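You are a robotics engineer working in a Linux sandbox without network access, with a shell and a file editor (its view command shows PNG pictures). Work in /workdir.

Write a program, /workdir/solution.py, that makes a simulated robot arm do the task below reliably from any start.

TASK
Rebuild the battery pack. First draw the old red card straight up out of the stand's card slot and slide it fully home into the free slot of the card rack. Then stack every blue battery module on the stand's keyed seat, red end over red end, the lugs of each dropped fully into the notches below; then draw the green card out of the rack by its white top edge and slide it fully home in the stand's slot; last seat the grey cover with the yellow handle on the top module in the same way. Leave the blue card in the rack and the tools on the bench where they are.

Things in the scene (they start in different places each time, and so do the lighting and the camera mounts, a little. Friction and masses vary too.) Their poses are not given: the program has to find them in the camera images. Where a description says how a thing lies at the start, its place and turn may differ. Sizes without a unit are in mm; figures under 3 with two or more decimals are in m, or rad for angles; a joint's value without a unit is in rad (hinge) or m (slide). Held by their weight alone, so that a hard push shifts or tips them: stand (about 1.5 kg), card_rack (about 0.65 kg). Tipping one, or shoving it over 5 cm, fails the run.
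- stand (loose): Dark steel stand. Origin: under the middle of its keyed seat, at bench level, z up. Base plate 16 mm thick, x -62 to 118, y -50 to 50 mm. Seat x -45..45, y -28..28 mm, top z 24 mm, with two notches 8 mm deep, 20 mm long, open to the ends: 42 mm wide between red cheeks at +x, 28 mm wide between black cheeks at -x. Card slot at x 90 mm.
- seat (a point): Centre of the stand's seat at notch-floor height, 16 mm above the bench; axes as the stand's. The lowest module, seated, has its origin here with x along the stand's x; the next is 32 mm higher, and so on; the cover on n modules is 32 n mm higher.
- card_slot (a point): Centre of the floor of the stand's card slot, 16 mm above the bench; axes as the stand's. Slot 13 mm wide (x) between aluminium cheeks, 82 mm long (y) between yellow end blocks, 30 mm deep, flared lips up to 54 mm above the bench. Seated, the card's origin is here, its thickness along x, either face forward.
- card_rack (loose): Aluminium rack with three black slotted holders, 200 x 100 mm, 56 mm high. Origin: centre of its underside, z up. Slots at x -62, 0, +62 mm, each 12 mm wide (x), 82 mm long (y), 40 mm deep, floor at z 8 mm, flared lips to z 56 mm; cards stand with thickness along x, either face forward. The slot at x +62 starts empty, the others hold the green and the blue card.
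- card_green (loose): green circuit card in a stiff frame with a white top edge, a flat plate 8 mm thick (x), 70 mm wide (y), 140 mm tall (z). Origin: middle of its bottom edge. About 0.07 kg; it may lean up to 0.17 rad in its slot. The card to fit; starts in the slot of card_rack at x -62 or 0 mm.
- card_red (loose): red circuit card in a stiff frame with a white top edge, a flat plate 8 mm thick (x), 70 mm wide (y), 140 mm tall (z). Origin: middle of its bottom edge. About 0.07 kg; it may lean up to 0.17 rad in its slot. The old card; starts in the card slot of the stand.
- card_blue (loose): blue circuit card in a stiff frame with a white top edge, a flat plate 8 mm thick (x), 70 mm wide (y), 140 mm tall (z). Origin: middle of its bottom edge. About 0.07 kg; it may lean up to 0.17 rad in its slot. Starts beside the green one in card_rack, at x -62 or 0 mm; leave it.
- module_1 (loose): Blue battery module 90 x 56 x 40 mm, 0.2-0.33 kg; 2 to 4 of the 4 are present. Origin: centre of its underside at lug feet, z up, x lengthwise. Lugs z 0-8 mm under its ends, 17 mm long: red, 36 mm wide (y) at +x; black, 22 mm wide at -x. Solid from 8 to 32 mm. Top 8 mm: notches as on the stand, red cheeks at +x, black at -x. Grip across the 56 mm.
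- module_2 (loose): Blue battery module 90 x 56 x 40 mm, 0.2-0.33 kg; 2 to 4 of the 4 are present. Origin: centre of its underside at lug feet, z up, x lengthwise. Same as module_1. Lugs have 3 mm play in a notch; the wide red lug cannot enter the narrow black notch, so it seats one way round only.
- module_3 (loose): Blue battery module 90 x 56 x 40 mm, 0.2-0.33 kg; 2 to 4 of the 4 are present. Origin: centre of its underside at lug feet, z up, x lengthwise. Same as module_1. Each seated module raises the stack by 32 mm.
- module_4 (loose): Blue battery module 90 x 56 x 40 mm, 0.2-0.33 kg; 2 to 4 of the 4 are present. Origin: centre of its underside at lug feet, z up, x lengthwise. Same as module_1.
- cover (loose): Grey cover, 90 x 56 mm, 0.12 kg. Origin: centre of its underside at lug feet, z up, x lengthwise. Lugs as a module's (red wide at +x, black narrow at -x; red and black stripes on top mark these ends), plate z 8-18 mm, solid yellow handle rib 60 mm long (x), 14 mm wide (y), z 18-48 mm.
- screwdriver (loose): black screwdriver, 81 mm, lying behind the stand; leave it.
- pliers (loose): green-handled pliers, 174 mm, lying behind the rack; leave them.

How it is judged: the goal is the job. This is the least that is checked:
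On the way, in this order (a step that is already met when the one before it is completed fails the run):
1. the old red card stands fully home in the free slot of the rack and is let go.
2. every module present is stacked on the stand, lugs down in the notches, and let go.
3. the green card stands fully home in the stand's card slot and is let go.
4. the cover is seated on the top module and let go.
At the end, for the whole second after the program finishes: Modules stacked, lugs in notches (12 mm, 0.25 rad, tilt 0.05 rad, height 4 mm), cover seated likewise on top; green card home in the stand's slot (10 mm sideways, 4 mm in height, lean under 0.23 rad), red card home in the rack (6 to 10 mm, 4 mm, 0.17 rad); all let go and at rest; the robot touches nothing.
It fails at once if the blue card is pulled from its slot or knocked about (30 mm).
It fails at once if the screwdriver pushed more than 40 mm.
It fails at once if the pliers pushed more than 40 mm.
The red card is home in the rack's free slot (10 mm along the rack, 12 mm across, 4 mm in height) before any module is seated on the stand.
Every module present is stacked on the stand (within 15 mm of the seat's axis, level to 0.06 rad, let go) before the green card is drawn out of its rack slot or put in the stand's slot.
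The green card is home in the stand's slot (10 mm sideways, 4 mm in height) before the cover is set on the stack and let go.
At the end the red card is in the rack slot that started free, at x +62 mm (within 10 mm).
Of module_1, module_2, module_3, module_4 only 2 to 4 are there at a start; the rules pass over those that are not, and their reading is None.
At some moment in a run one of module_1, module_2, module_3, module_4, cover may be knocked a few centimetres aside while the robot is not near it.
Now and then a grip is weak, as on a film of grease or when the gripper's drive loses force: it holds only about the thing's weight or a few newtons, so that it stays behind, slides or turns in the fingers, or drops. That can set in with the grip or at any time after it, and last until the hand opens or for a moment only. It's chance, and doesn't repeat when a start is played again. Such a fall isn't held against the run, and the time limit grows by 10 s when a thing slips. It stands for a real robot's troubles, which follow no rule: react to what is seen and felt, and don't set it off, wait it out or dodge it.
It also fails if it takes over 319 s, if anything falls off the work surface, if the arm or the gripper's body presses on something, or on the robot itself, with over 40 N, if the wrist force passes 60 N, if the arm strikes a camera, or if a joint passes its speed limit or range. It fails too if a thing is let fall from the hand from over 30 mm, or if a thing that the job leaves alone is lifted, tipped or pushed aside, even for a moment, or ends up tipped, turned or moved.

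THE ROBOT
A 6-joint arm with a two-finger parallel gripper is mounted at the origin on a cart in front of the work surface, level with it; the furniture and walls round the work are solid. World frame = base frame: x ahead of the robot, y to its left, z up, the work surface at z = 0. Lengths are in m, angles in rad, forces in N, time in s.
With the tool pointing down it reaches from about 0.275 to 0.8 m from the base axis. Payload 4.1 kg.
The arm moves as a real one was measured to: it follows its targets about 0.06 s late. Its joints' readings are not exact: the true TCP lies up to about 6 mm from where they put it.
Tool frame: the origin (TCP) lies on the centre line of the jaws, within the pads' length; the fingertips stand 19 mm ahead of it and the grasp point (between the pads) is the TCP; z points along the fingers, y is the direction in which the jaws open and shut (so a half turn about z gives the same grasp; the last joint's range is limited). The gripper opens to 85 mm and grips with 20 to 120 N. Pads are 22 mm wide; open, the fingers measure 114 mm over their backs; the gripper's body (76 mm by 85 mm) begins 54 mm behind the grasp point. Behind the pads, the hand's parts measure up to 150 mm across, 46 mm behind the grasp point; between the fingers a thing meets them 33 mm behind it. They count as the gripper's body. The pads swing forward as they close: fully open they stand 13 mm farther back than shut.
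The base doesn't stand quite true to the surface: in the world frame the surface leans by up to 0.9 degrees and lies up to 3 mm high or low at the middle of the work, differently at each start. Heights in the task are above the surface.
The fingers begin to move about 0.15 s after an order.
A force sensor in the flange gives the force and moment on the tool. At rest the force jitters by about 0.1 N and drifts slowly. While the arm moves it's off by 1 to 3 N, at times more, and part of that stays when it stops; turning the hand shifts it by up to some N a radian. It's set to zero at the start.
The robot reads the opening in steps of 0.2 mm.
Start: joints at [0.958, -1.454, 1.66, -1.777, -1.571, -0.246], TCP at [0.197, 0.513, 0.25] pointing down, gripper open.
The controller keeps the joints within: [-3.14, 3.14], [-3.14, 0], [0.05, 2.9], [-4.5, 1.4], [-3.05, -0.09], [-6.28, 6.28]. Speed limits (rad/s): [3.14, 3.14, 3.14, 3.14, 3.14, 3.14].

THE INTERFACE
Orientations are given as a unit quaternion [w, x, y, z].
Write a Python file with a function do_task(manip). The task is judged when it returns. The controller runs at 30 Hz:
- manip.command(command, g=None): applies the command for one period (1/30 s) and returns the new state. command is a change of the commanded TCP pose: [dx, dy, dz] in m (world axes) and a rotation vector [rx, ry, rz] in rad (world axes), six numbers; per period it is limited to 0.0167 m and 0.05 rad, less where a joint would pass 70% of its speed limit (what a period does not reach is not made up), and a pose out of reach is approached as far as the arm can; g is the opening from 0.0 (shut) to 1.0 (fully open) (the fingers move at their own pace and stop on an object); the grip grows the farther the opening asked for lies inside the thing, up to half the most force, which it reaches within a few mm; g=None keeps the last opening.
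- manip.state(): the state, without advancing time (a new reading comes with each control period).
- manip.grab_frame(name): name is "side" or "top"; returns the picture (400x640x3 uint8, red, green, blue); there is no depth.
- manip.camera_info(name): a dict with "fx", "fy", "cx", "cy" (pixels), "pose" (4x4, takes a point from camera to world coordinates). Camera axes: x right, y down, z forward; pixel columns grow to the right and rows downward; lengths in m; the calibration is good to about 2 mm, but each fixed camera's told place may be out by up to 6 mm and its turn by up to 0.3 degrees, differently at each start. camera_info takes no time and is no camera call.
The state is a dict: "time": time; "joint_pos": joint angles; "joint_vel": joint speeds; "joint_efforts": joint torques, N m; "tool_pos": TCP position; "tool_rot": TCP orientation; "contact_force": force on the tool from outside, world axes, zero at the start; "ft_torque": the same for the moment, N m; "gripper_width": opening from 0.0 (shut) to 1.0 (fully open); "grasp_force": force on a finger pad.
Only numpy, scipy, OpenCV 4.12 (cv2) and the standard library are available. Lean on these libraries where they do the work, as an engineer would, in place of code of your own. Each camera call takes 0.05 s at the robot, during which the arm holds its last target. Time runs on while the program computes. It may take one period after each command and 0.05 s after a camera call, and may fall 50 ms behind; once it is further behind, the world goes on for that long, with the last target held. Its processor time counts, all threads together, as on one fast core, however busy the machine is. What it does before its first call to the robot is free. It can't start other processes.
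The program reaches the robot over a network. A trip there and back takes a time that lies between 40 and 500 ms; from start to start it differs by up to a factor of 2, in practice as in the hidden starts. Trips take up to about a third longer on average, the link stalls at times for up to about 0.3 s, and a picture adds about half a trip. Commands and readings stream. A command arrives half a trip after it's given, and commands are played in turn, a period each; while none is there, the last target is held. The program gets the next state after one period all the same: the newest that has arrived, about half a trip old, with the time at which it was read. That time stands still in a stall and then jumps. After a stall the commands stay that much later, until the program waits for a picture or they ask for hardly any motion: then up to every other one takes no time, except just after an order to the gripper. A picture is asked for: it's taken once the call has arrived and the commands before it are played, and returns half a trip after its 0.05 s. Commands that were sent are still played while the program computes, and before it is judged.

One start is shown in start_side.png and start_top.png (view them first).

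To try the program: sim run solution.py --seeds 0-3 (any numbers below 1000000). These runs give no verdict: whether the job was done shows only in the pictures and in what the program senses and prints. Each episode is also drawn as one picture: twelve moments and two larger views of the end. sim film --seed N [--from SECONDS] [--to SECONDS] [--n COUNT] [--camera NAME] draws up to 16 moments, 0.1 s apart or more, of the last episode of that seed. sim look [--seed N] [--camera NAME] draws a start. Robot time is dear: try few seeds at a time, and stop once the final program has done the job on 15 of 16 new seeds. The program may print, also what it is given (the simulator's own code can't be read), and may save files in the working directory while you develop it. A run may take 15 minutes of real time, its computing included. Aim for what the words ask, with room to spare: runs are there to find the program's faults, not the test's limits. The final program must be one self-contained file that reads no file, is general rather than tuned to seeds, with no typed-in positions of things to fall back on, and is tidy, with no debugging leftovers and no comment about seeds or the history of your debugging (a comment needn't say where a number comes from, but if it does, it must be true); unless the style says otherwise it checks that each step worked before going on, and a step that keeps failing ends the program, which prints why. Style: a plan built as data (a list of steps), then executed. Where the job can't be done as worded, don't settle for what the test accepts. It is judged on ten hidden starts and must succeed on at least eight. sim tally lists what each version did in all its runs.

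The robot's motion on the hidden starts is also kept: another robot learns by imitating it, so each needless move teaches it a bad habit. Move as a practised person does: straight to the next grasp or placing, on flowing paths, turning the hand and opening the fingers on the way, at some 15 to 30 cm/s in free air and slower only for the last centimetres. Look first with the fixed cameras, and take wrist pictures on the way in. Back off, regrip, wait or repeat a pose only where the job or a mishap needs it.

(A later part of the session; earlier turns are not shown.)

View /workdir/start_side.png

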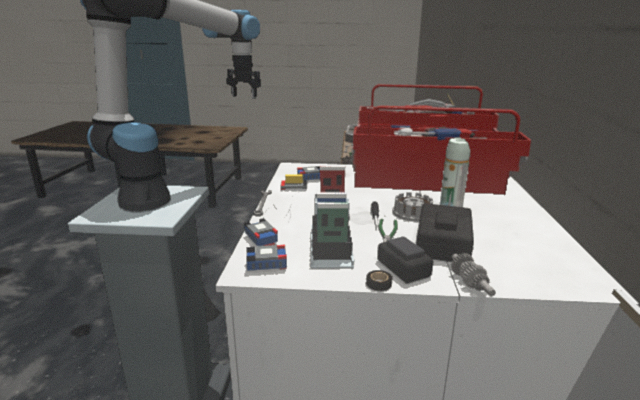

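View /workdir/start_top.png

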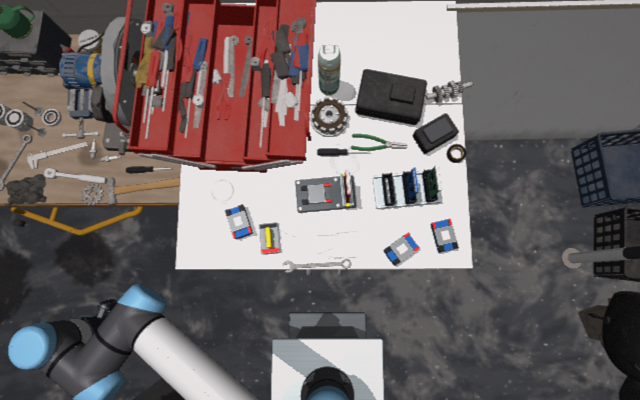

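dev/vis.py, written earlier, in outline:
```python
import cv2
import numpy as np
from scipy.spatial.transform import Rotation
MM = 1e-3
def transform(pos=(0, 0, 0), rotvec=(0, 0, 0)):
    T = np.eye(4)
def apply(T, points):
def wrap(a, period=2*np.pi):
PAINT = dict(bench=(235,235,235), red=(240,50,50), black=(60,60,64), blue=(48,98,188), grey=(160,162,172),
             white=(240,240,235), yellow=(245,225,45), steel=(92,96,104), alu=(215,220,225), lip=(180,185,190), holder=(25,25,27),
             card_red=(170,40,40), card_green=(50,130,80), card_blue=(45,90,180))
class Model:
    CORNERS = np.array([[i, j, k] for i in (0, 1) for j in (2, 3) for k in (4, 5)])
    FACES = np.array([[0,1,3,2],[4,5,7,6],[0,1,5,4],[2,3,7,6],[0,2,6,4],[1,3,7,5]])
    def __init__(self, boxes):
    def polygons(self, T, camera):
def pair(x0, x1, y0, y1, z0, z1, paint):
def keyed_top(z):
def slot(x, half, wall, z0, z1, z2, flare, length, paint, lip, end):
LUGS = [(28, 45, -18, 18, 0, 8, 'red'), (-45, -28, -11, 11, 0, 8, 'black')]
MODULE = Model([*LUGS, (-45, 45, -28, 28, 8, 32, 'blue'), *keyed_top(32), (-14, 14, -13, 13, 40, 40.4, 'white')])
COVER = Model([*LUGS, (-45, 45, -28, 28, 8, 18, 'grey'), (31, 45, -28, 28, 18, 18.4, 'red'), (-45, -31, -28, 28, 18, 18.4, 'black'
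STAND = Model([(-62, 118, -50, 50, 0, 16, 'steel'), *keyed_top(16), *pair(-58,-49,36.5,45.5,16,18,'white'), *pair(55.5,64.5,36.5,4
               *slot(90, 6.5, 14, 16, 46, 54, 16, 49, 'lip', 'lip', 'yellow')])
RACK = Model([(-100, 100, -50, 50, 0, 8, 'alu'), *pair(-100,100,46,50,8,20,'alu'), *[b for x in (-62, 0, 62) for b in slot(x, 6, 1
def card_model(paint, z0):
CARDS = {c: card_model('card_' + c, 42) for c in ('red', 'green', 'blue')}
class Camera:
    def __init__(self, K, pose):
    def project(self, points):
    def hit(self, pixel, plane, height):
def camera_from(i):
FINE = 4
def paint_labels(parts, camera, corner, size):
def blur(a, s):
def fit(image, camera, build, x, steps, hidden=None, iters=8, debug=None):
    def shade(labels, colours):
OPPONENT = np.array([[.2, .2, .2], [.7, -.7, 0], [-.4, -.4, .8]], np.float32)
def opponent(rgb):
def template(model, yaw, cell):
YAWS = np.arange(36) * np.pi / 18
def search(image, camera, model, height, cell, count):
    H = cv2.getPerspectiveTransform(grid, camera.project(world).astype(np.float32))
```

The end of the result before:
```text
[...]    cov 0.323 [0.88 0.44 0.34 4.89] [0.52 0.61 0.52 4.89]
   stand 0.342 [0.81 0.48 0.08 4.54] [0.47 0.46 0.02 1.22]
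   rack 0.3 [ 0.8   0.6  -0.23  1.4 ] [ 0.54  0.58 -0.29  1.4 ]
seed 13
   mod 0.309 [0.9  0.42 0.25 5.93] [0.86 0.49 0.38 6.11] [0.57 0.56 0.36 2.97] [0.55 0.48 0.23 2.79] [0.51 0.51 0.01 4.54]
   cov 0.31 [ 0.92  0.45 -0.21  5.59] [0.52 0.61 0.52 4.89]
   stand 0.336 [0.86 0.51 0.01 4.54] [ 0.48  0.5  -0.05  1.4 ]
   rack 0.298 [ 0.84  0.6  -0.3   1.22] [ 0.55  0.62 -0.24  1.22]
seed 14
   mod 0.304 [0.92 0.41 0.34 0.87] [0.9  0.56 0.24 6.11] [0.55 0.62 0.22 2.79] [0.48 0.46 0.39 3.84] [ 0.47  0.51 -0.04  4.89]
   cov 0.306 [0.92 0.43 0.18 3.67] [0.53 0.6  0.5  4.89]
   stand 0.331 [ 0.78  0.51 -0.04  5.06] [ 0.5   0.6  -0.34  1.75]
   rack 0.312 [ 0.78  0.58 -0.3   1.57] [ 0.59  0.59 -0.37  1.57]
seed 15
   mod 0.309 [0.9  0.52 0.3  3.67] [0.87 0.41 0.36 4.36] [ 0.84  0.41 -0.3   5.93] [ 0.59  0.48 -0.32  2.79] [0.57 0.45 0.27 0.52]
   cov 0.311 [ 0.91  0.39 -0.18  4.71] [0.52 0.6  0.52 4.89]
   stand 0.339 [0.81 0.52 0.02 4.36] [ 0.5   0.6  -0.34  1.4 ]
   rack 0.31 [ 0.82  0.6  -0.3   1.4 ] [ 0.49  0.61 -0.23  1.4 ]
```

```bash
cd /workdir; cat > dev/t2.py <<'E'
import pickle,time,sys
sys.path.insert(0,'/workdir/dev')
from vis import *
cv2.setNumThreads(1)
np.set_printoptions(precision=4,suppress=True,linewidth=200)
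def P(x): return transform((x[0],x[1],0),(0,0,x[2]))
def cardT(T,sx,z,lean,slide): return T@transform((sx,slide,z+.015),(0,lean,0))@transform((0,0,-.015))
rows=[];res={}
for i in range(16):
    d=pickle.load(open(f'/workdir/data/s{i}.pkl','rb')); cam=camera_from(d['top_info']); im=d['top'][0]
    dbg=[];res[i]={}
    print('seed',i)
    for n,m,h,c in [('mod',MODULE,.036,4),('cov',COVER,.025,1),('stand',STAND,.02,1),('rack',RACK,.04,1)]:
        res[i][n]=[]
        for k,r in enumerate(search(im,cam,m,h,CELL[id(m)],c)):
            if r[0]<.7: continue
            x0=list(r[1:]);st=[.001,.001,.02];b=lambda x:[(m,P(x))]
            if n=='stand': x0+=[0,0];st=[.001,.001,.01,.01,.0015];b=lambda x:[(m,P(x)),(CARDS['red'],cardT(P(x),.09,.016,*x[3:5]))]
            if n=='rack': x0+=[0,0,0,0];st=[.001,.001,.01,.01,.0015,.01,.0015];b=lambda x:[(m,P(x)),(CARDS['green'],cardT(P(x),-.062,.008,*x[3:5])),(CARDS['blue'],cardT(P(x),0,.008,*x[5:7]))]
            t=time.process_time(); o=fit(im,cam,b,x0,st,debug=dbg if k==0 else None,iters=12)
            print('  ',n,round(time.process_time()-t,3),o[0],np.round(o[1:],2)); res[i][n].append(o[0])
    if i in(2,3,6,11):
        row=[]
        for tri in dbg:
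            row.append(np.hstack([cv2.copyMakeBorder(z,0,max(0,62-z.shape[0]),0,0,0)[:62] for z in tri]))
        rows.append(row)
pickle.dump(res,open('/tmp/res.pkl','wb'))
def out(fn,idx,f):
    R=[np.hstack([r[k] for k in idx]) for r in rows]; W=max(r.shape[1] for r in R)
    cv2.imwrite(fn,cv2.resize(np.vstack([cv2.copyMakeBorder(r,0,0,0,W-r.shape[1],0) for r in R]).clip(0,255).astype(np.uint8)[...,::-1],None,fx=f,fy=f,interpolation=cv2.INTER_NEAREST))
out('/tmp/a.png',[0,1],6);out('/tmp/b.png',[2,3],4)
E
OMP_NUM_THREADS=1 OPENBLAS_NUM_THREADS=1 python3 dev/t2.py
```

View /tmp/a.png

View /tmp/b.png

```text
seed 0
   mod 0.019 [ 0.4168 -0.3362  5.3934] [ 0.97  5.   17.31]
   mod 0.018 [ 0.4406 -0.2179  5.6528] [ 0.97  6.   15.21]
   mod 0.014 [0.4383 0.1687 3.5655] [ 0.97  5.   23.69]
   mod 0.014 [0.458  0.3489 5.0211] [ 0.97  5.   20.86]
   cov 0.019 [0.5517 0.2499 5.1657] [ 0.97  7.   18.66]
   stand 0.057 [ 0.5386 -0.0459  4.3215  0.002   0.    ] [ 0.93  7.   23.9 ]
   rack 0.087 [ 0.5785 -0.3047  1.6193  0.0001 -0.001   0.0004 -0.0017] [ 0.91  8.   34.43]
seed 1
   mod 0.013 [0.4311 0.156  5.5876] [ 0.98  4.   19.07]
   mod 0.013 [0.5626 0.253  3.2946] [ 0.96  5.   18.57]
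   mod 0.021 [ 0.4621 -0.2596  0.811 ] [ 0.97  7.   28.39]
   cov 0.018 [0.4225 0.3209 5.3833] [ 0.96  6.   19.59]
   stand 0.05 [0.5326 0.0082 5.0703 0.0225 0.    ] [ 0.9   6.   30.14]
   rack 0.112 [ 0.5942 -0.2978  1.4609 -0.0086 -0.0041 -0.0038 -0.0035] [ 0.92  9.   41.83]
seed 2
   mod 0.024 [ 0.4492 -0.2495  3.8318] [ 0.96  8.   28.17]
   mod 0.011 [0.5289 0.2898 4.3964] [ 0.97  4.   25.81]
   mod 0.017 [0.4376 0.3558 5.7949] [ 0.96  6.   34.31]
   cov 0.014 [0.4394 0.1926 0.4776] [ 0.92  5.   42.16]
   stand 0.052 [ 0.5302 -0.0079  4.3827  0.0068  0.0006] [ 0.91  7.   31.9 ]
   rack 0.086 [ 0.5856 -0.2901  1.3003  0.0158  0.0019  0.0139  0.0015] [ 0.85  7.   51.22]
seed 3
   mod 0.013 [0.4606 0.2874 4.1414] [ 0.98  4.   18.8 ]
   mod 0.017 [ 0.4404 -0.3533  5.7031] [ 0.98  6.   17.45]
   cov 0.018 [ 0.4203 -0.1953  0.0905] [ 0.96  7.   22.14]
   stand 0.055 [ 0.4587  0.0001  4.7798 -0.0032 -0.0016] [ 0.95  8.   18.28]
   rack 0.099 [ 0.5905 -0.2192  1.3478 -0.0025 -0.0011 -0.0024  0.0008] [ 0.94  9.   27.86]
seed 4
   mod 0.014 [0.4217 0.1734 4.8862] [ 0.97  5.   16.77]
   mod 0.013 [ 0.3808 -0.3654  4.5299] [ 0.96  5.   27.27]
   mod 0.012 [ 0.4392 -0.2231  5.0125] [ 0.97  4.   16.4 ]
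   cov 0.015 [0.4071 0.3645 5.9404] [ 0.95  5.   24.4 ]
   stand 0.041 [ 0.5306  0.0502  4.3727 -0.0078 -0.0014] [ 0.82  5.   20.03]
   rack 0.082 [ 0.5793 -0.2356  1.3494  0.0091 -0.0029  0.0095 -0.0009] [ 0.94  7.   30.85]
seed 5
   mod 0.013 [0.458  0.2932 6.0952] [ 0.95  5.   17.37]
   mod 0.015 [ 0.415  -0.2342  4.8406] [ 0.96  6.   17.61]
   cov 0.013 [0.4687 0.1391 4.7567] [ 0.96  6.   21.92]
   stand 0.075 [ 0.484  -0.0218  4.5373  0.0075  0.0004] [ 0.9 11.  28.4]
   rack 0.122 [ 0.5957 -0.2897  1.2861 -0.0024  0.0001  0.0039  0.0011] [ 0.9 10.  38.7]
seed 6
   mod 0.01 [ 0.428  -0.1153  4.0061] [ 0.98  3.   12.89]
   mod 0.017 [0.4924 0.2605 0.5703] [ 0.98  5.   10.07]
   mod 0.019 [0.4599 0.3667 0.0107] [ 0.97  7.   14.12]
   mod 0.012 [0.3828 0.2099 4.7233] [ 0.95  5.   33.81]
   cov 0.011 [ 0.4233 -0.2566  4.5091] [ 0.97  4.   14.3 ]
   stand 0.058 [ 0.5395  0.0618  4.6114 -0.0016 -0.0033] [ 0.86  8.   15.44]
   rack 0.142 [ 0.6281 -0.2514  1.4339  0.0079 -0.0008  0.0182  0.0015] [ 0.91 12.   20.15]
seed 7
   mod 0.016 [0.5061 0.2125 3.1622] [ 0.97  6.   17.3 ]
   mod 0.013 [ 0.4692 -0.1912  4.5041] [ 0.97  5.   17.5 ]
   mod 0.019 [0.4563 0.3489 5.4855] [ 0.97  6.   15.87]
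   mod 0.017 [ 0.4375 -0.3468  3.3709] [ 0.96  6.   18.87]
   cov 0.016 [0.4002 0.223  4.4667] [ 0.97  6.   19.02]
   stand 0.05 [ 0.4886  0.0298  4.4944  0.011  -0.0015] [ 0.96  7.   15.82]
   rack 0.131 [ 0.6028 -0.1969  1.6694 -0.0022  0.0012  0.0003  0.0011] [ 0.92 10.   31.66]
seed 8
   mod 0.017 [0.4139 0.2914 4.7696] [ 0.97  6.   15.48]
   mod 0.017 [ 0.4423 -0.35    3.2457] [ 0.97  6.   17.62]
   mod 0.018 [0.5563 0.2791 3.7547] [ 0.97  6.   16.81]
   cov 0.018 [0.4668 0.1889 0.4983] [ 0.96  6.   16.57]
   stand 0.065 [ 0.4966  0.0619  4.9423  0.0028 -0.0005] [ 0.93  8.   18.79]
   rack 0.146 [ 0.587  -0.226   1.4464  0.0167 -0.0003  0.0169  0.0006] [ 0.92 12.   31.45]
seed 9
   mod 0.018 [0.4595 0.346  5.0779] [ 0.97  6.   25.06]
   mod 0.027 [ 0.4419 -0.3116  0.4417] [ 0.97  9.   18.89]
   cov 0.013 [ 0.4178 -0.156   4.6024] [ 0.94  5.   27.88]
   stand 0.101 [ 0.4895  0.0387  4.9319 -0.0098  0.0021] [ 0.86 12.   19.97]
   rack 0.116 [ 0.5758 -0.2996  1.7089 -0.0011 -0.0036 -0.     -0.0033] [ 0.91  9.   35.28]
seed 10
   mod 0.019 [0.4177 0.3573 0.3145] [ 0.95  5.   13.07]
   mod 0.016 [0.5342 0.2514 4.3434] [ 0.96  5.   13.68]
   mod 0.024 [ 0.431  -0.2324  3.4109] [ 0.97  7.   19.14]
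   cov 0.016 [ 0.4626  0.122  -0.0103] [ 0.97  6.   19.08]
   stand 0.064 [ 0.5627 -0.0027  4.4296 -0.0024 -0.0014] [ 0.82  7.   24.16]
   rack 0.098 [ 0.5938 -0.3053  1.6764 -0.0111 -0.0012 -0.0097 -0.001 ] [ 0.93  7.   38.64]
seed 11
   mod 0.018 [0.4622 0.2445 4.7215] [ 0.95  7.   31.49]
   mod 0.025 [ 0.4382 -0.1867  0.0231] [ 0.89 10.   38.24]
   mod 0.029 [ 0.4194 -0.3086  5.669 ] [ 0.96  9.   28.34]
   cov 0.016 [0.4293 0.351  3.2441] [ 0.9  6.  38.7]
   stand 0.102 [ 0.5221 -0.0182  4.3352 -0.0121 -0.    ] [ 0.89 12.   31.29]
   rack 0.115 [ 0.6024 -0.3026  1.3331  0.0216 -0.0007  0.025  -0.0015] [ 0.91  9.   44.24]
seed 12
   mod 0.02 [0.4794 0.2344 3.1173] [ 0.96  7.   18.  ]
   mod 0.019 [ 0.432  -0.1834  6.044 ] [ 0.97  7.   16.58]
   mod 0.017 [ 0.4858 -0.367   4.8821] [ 0.96  6.   27.19]
   cov 0.02 [0.4342 0.3415 4.8335] [ 0.95  7.   22.98]
   stand 0.083 [ 0.4818  0.0769  4.453  -0.0019 -0.0015] [ 0.93 11.   21.45]
   rack 0.12 [ 0.5981 -0.2309  1.3216  0.0004  0.0003  0.005   0.002 ] [ 0.95 10.   29.96]
seed 13
   mod 0.018 [0.4183 0.2523 5.8663] [ 0.98  6.   11.69]
   mod 0.013 [0.4912 0.3774 6.047 ] [ 0.97  5.   13.47]
   cov 0.016 [ 0.4485 -0.207   5.6471] [ 0.97  5.   12.35]
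   stand 0.057 [0.5107 0.0066 4.5184 0.0039 0.002 ] [ 0.9   7.   20.54]
   rack 0.094 [ 0.5984 -0.2993  1.2724  0.0001 -0.0017  0.0067 -0.    ] [ 0.92  7.   30.56]
seed 14
   mod 0.018 [0.4085 0.3446 0.8449] [ 0.97  5.   25.91]
   mod 0.014 [0.555  0.2412 6.1139] [ 0.95  5.   16.8 ]
   cov 0.019 [0.434  0.1829 3.7257] [ 0.96  6.   18.64]
   stand 0.067 [ 0.5096 -0.0393  5.0062  0.003   0.0004] [ 0.93  8.   24.69]
   rack 0.136 [ 0.5879 -0.2988  1.619  -0.002  -0.     -0.029  -0.0019] [ 0.91 12.   43.43]
seed 15
   mod 0.019 [0.5146 0.3055 3.7103] [ 0.97  6.   12.26]
   mod 0.015 [0.412  0.3663 4.3109] [ 0.97  5.   14.24]
   mod 0.023 [ 0.411  -0.2997  5.9927] [ 0.96  8.   16.4 ]
   cov 0.013 [ 0.3904 -0.1842  4.7356] [ 0.96  5.   16.72]
   stand 0.059 [0.5178 0.0144 4.3448 0.0114 0.0004] [ 0.77  7.   22.5 ]
   rack 0.096 [ 0.6042 -0.2934  1.432  -0.0052 -0.0025 -0.0106  0.0001] [ 0.92  8.   31.37]
```

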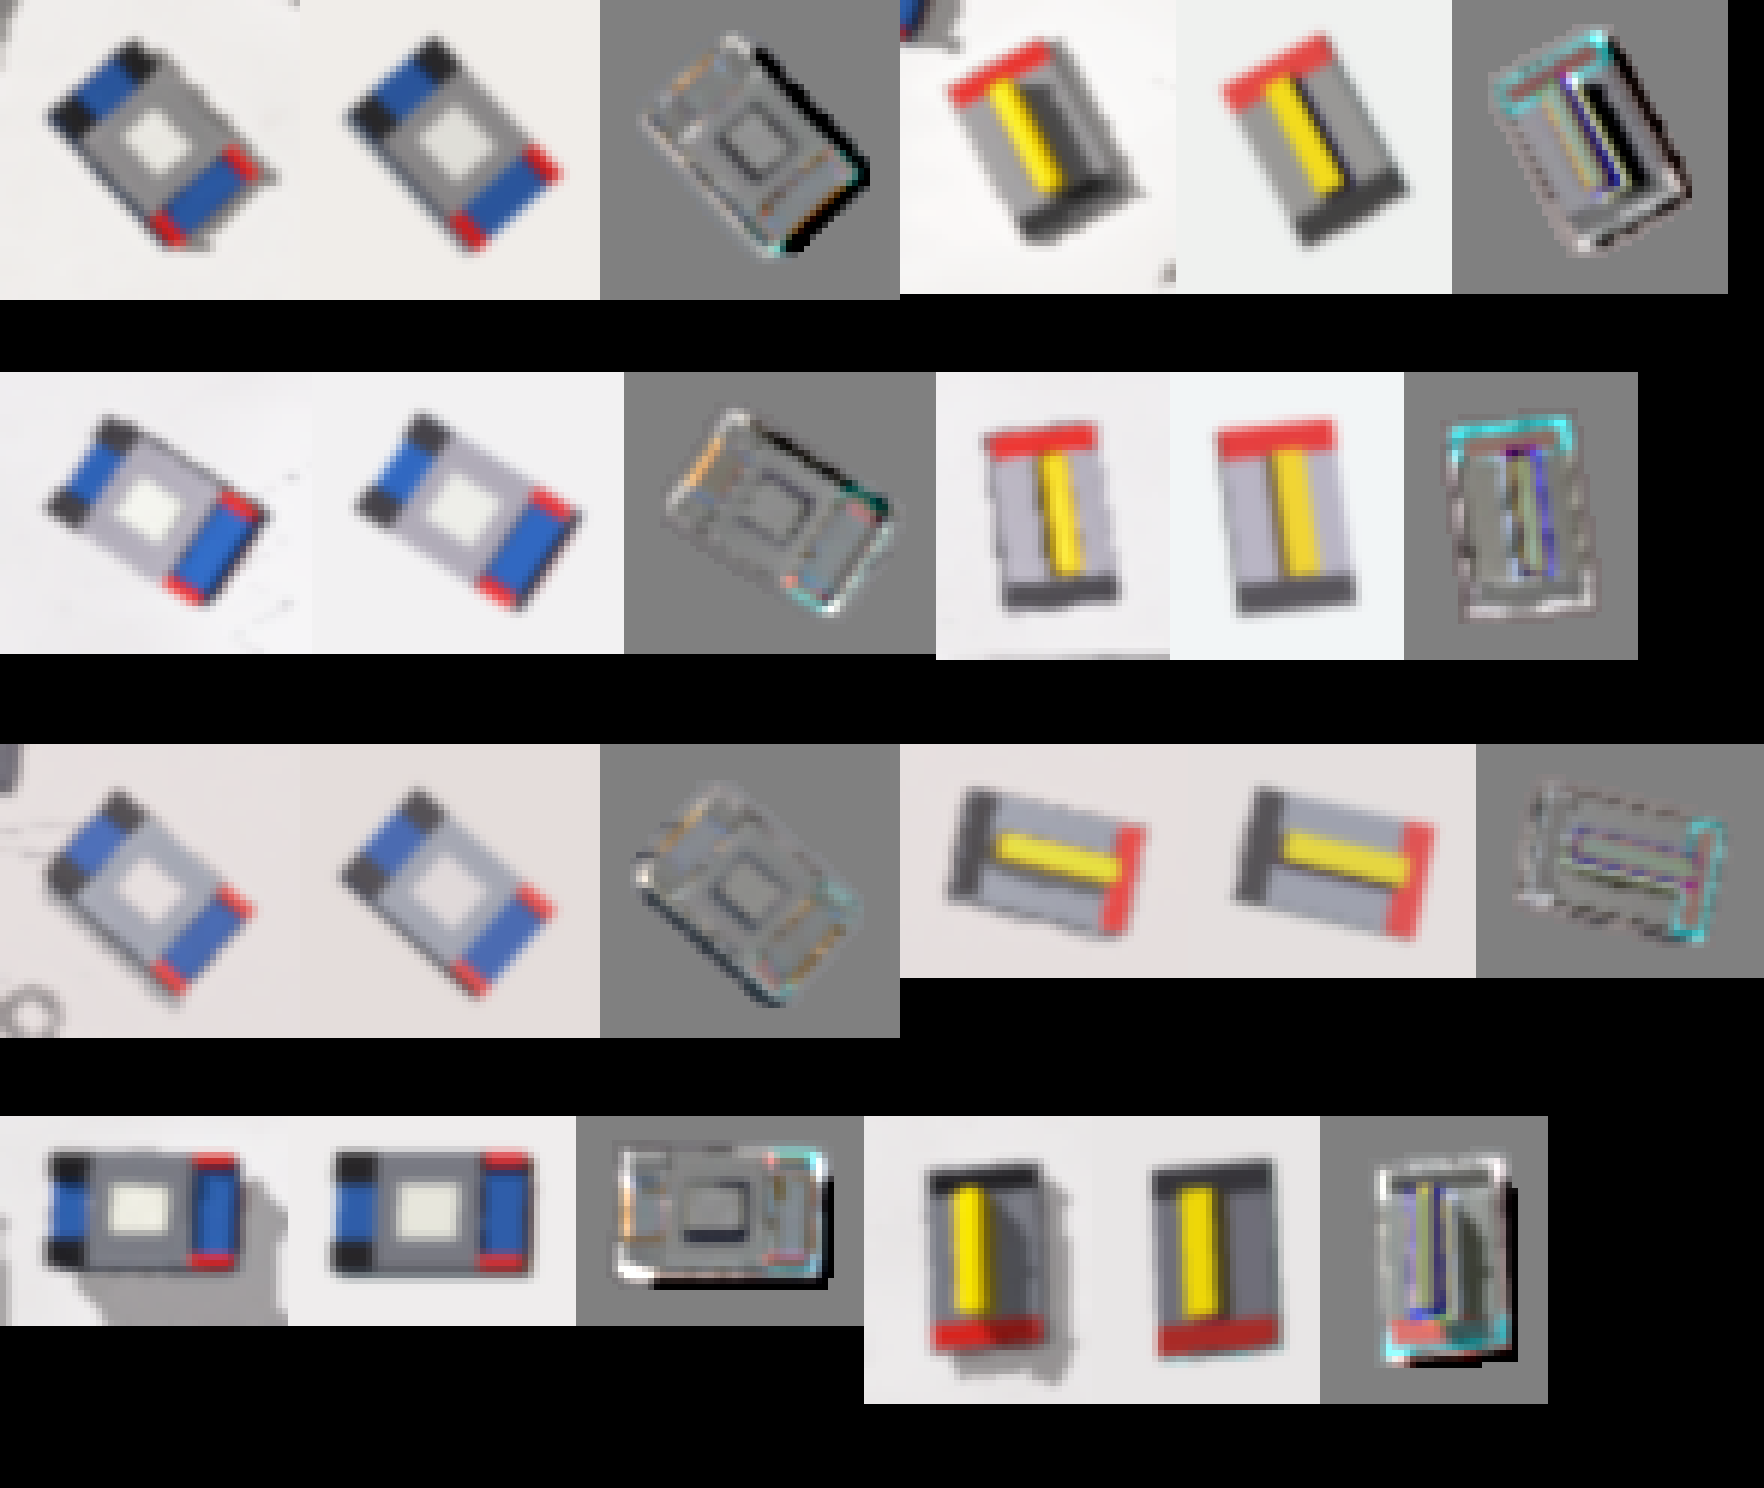

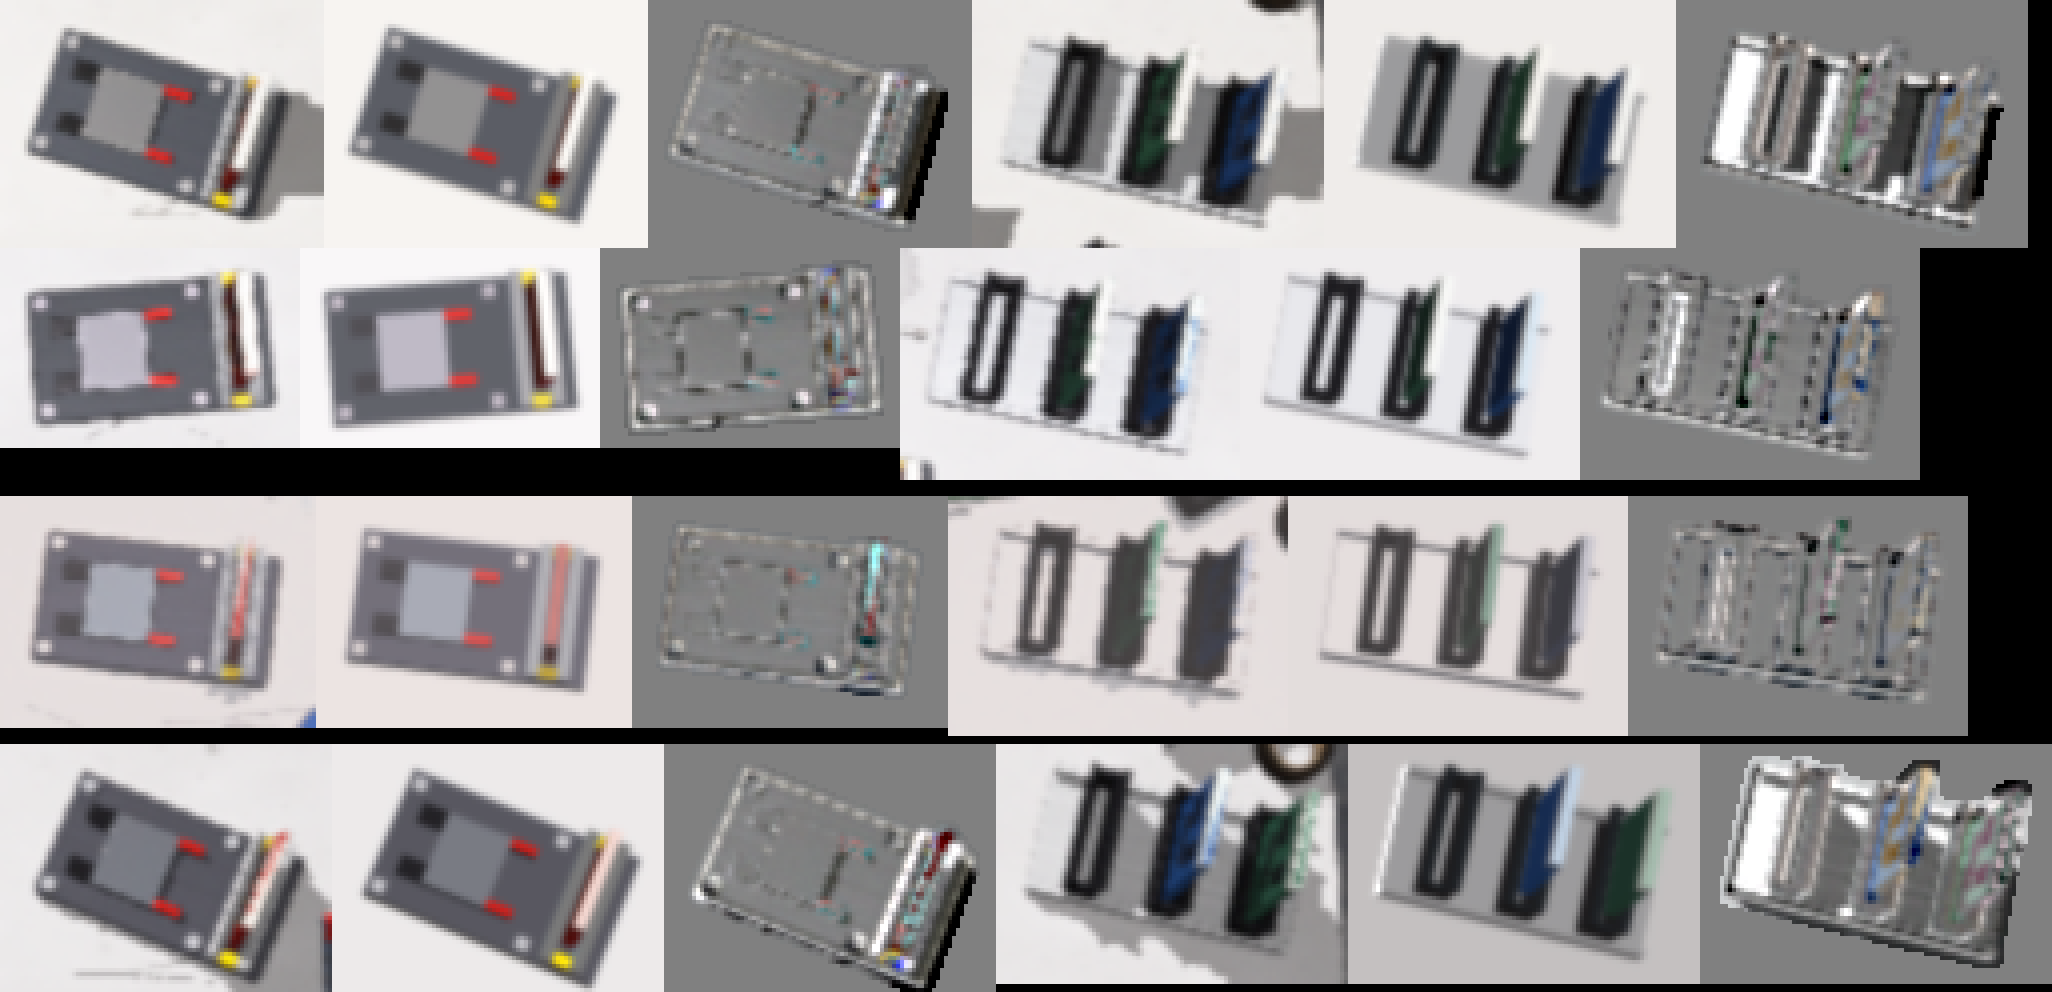

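```bash
cd /workdir; cat > dev/t3.py <<'E'
import pickle,time,sys
sys.path.insert(0,'/workdir/dev')
from vis import *
np.set_printoptions(precision=3,suppress=True,linewidth=200)
def P(x): return transform((x[0],x[1],0),(0,0,x[2]))
def cardT(T,sx,z,lean,slide): return T@transform((sx,slide,z+.015),(0,lean,0))@transform((0,0,-.015))
res=pickle.load(open('/tmp/res.pkl','rb'))
def mod(a): return Model([*LUGS, (-45, 45, -28, 28, 8, 32, 'blue'), *keyed_top(32), (-a[0], a[0], -a[1], a[1], 40, 40.4, 'white')])
def cov(a): return Model([*LUGS, (-45, 45, -28, 28, 8, 18, 'grey'), (a[0], a[1], -a[2], a[2], 18, 18.4, 'red'), (-a[1], -a[0], -a[2], a[2], 18, 18.4, 'black'), (-30, 30, -7, 7, 18.1, 48, 'yellow')])
def stand(a): return Model([(-62, 118, -50, 50, 0, 16, 'steel'), *keyed_top(16), *pair(a[0]-a[3],a[0]+a[3],a[2]-a[3],a[2]+a[3],16,18,'white'), *pair(a[1]-a[3],a[1]+a[3],a[2]-a[3],a[2]+a[3],16,18,'white'),
               *slot(90, 6.5, a[4], 16, 46, 54, a[5], a[6], 'lip', 'lip', 'yellow')])
def rack(a): return Model([(-100, 100, -50, 50, 0, 8, 'alu'), *pair(-100,100,a[0],50,8,a[1],'alu'), *[b for x in (-62, 0, 62) for b in slot(x, 6, a[2], 8, 48, 56, a[3], a[4], 'holder', 'holder', 'holder')]])
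S=[];A={k:[] for k in('mod','cov','stand','rack')}
for i in range(16):
    d=pickle.load(open(f'/workdir/data/s{i}.pkl','rb')); cam=camera_from(d['top_info']); im=d['top'][0]
    for x0 in res[i]['mod']:
        def b(x):
            T=P(x);T[:3,:3]=np.diag([x[3],x[4],1])@T[:3,:3]
            m=mod(x[5:]);m.polygons=lambda T_,c,f=m.polygons:f(T_,c)
            return [(m,T)]
        o=fit(im,cam,b,[*x0,1,1,14,13],[.001,.001,.02,.02,.02,1,1],iters=20)[0]; S.append(o)
    A['cov'].append(fit(im,cam,lambda x:[(cov(x[3:]),P(x))],[*res[i]['cov'][0],31,45,28],[.001,.001,.02,1,1,1],iters=20)[0][3:])
    A['stand'].append(fit(im,cam,lambda x:[(stand(x[3:]),P(x)),(CARDS['red'],cardT(P(x),.09,.016,0,0))],[*res[i]['stand'][0][:3],-53.5,60,41,4.5,14,16,49],[.001,.001,.01]+[1]*7,iters=20)[0][3:])
    A['rack'].append(fit(im,cam,lambda x:[(rack(x[3:]),P(x)),(CARDS['green'],cardT(P(x),-.062,.008,0,0)),(CARDS['blue'],cardT(P(x),0,.008,0,0))],[*res[i]['rack'][0][:3],46,20,12,14,45],[.001,.001,.01,1,3,1,1,1],iters=20)[0][3:])
S=np.array(S)
for lo,hi in[(0,.2),(.2,.26),(.26,.32),(.32,.4)]:
    k=(abs(S[:,1])>lo)&(abs(S[:,1])<hi);print(lo,hi,k.sum(),np.median(S[k,3:],0),S[k,3:].std(0))
for k in('cov','stand','rack'):print(k,np.median(A[k],0),np.std(A[k],0))
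# straightness of bench edges
from scipy.ndimage import map_coordinates
for name,seeds in(('top',range(16)),('side',range(16))):
  out=[]
  for i in seeds:
    d=pickle.load(open(f'/workdir/data/s{i}.pkl','rb')); g=np.mean(d[name],(0,3))
    pts=[]
    if name=='top':
        for v in range(20,255):
            row=g[v,440:490]; dr=-np.diff(row); k=dr.argmax()
            if dr[k]>35 and 2<k<46 and row[k-3]>200: w=dr[k-2:k+3].clip(0);pts.append((v,440+k+.5+(w*np.arange(-2,3)).sum()/w.sum()))
    else:
        for u in range(240,590):
            col=g[265:330,u]; dr=-np.diff(col); dr[col[:-1]<170]*=.999;k=np.flatnonzero(dr>12)
            if len(k):
                k=k[-1]
                if 3<k<60 and col[k-3]>200: w=dr[k-3:k+3].clip(0);pts.append((u,265+k+.5+(w*np.arange(-3,3)).sum()/w.sum()))
    p=np.array(pts)
    if len(p)<60: continue
    keep=np.ones(len(p),bool)
    for t in(5,2,1,1):
        c=np.polyfit(p[keep,0],p[keep,1],2);keep=abs(np.polyval(c,p[:,0])-p[:,1])<t
    off=np.median(p[:,1])-(320 if name=='top' else 198.4)
    out.append((c[0]*(449.5 if name=='top' else 437)**2/off,keep.sum()))
  print(name,'k1',np.array(out).T)
E
OMP_NUM_THREADS=1 OPENBLAS_NUM_THREADS=1 python3 dev/t3.py
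```

```text
0 0.2 7 [ 0.989  0.985 13.303 10.791] [0.008 0.015 0.224 0.421]
0.2 0.26 14 [ 0.987  0.987 13.335 11.046] [0.008 0.009 0.208 0.337]
0.26 0.32 10 [ 0.984  0.99  13.022 11.175] [0.007 0.006 0.25  0.179]
0.32 0.4 15 [ 0.985  0.992 13.253 11.133] [0.007 0.008 0.337 0.228]
cov [31.516 42.829 25.852] [0.21  0.465 0.453]
stand [-52.056  61.854  39.992   4.323  14.326  16.394  48.058] [0.685 0.592 0.229 0.189 1.96  1.405 0.525]
rack [45.955 17.691 12.498 13.999 45.038] [0.691 3.029 1.069 0.638 0.699]
top k1 [[  0.     -0.017  -0.024  -0.017  -0.016  -0.01   -0.02   -0.022  -0.015  -0.015  -0.025  -0.008  -0.007  -0.019  -0.005  -0.018]
 [173.    200.    169.    200.    200.    205.    201.    201.    205.    193.    184.    141.    182.    201.    199.    200.   ]]
side k1 [[ -0.004   0.007  -0.001  -0.005  -0.005  -0.005  -0.006  -0.002  -0.001  -0.002  -0.001  -0.008   0.001  -0.001  -0.001   0.009]
 [303.    169.    242.    281.    306.    101.    270.    233.    294.    298.    174.    194.    112.    209.     84.    222.   ]]
```

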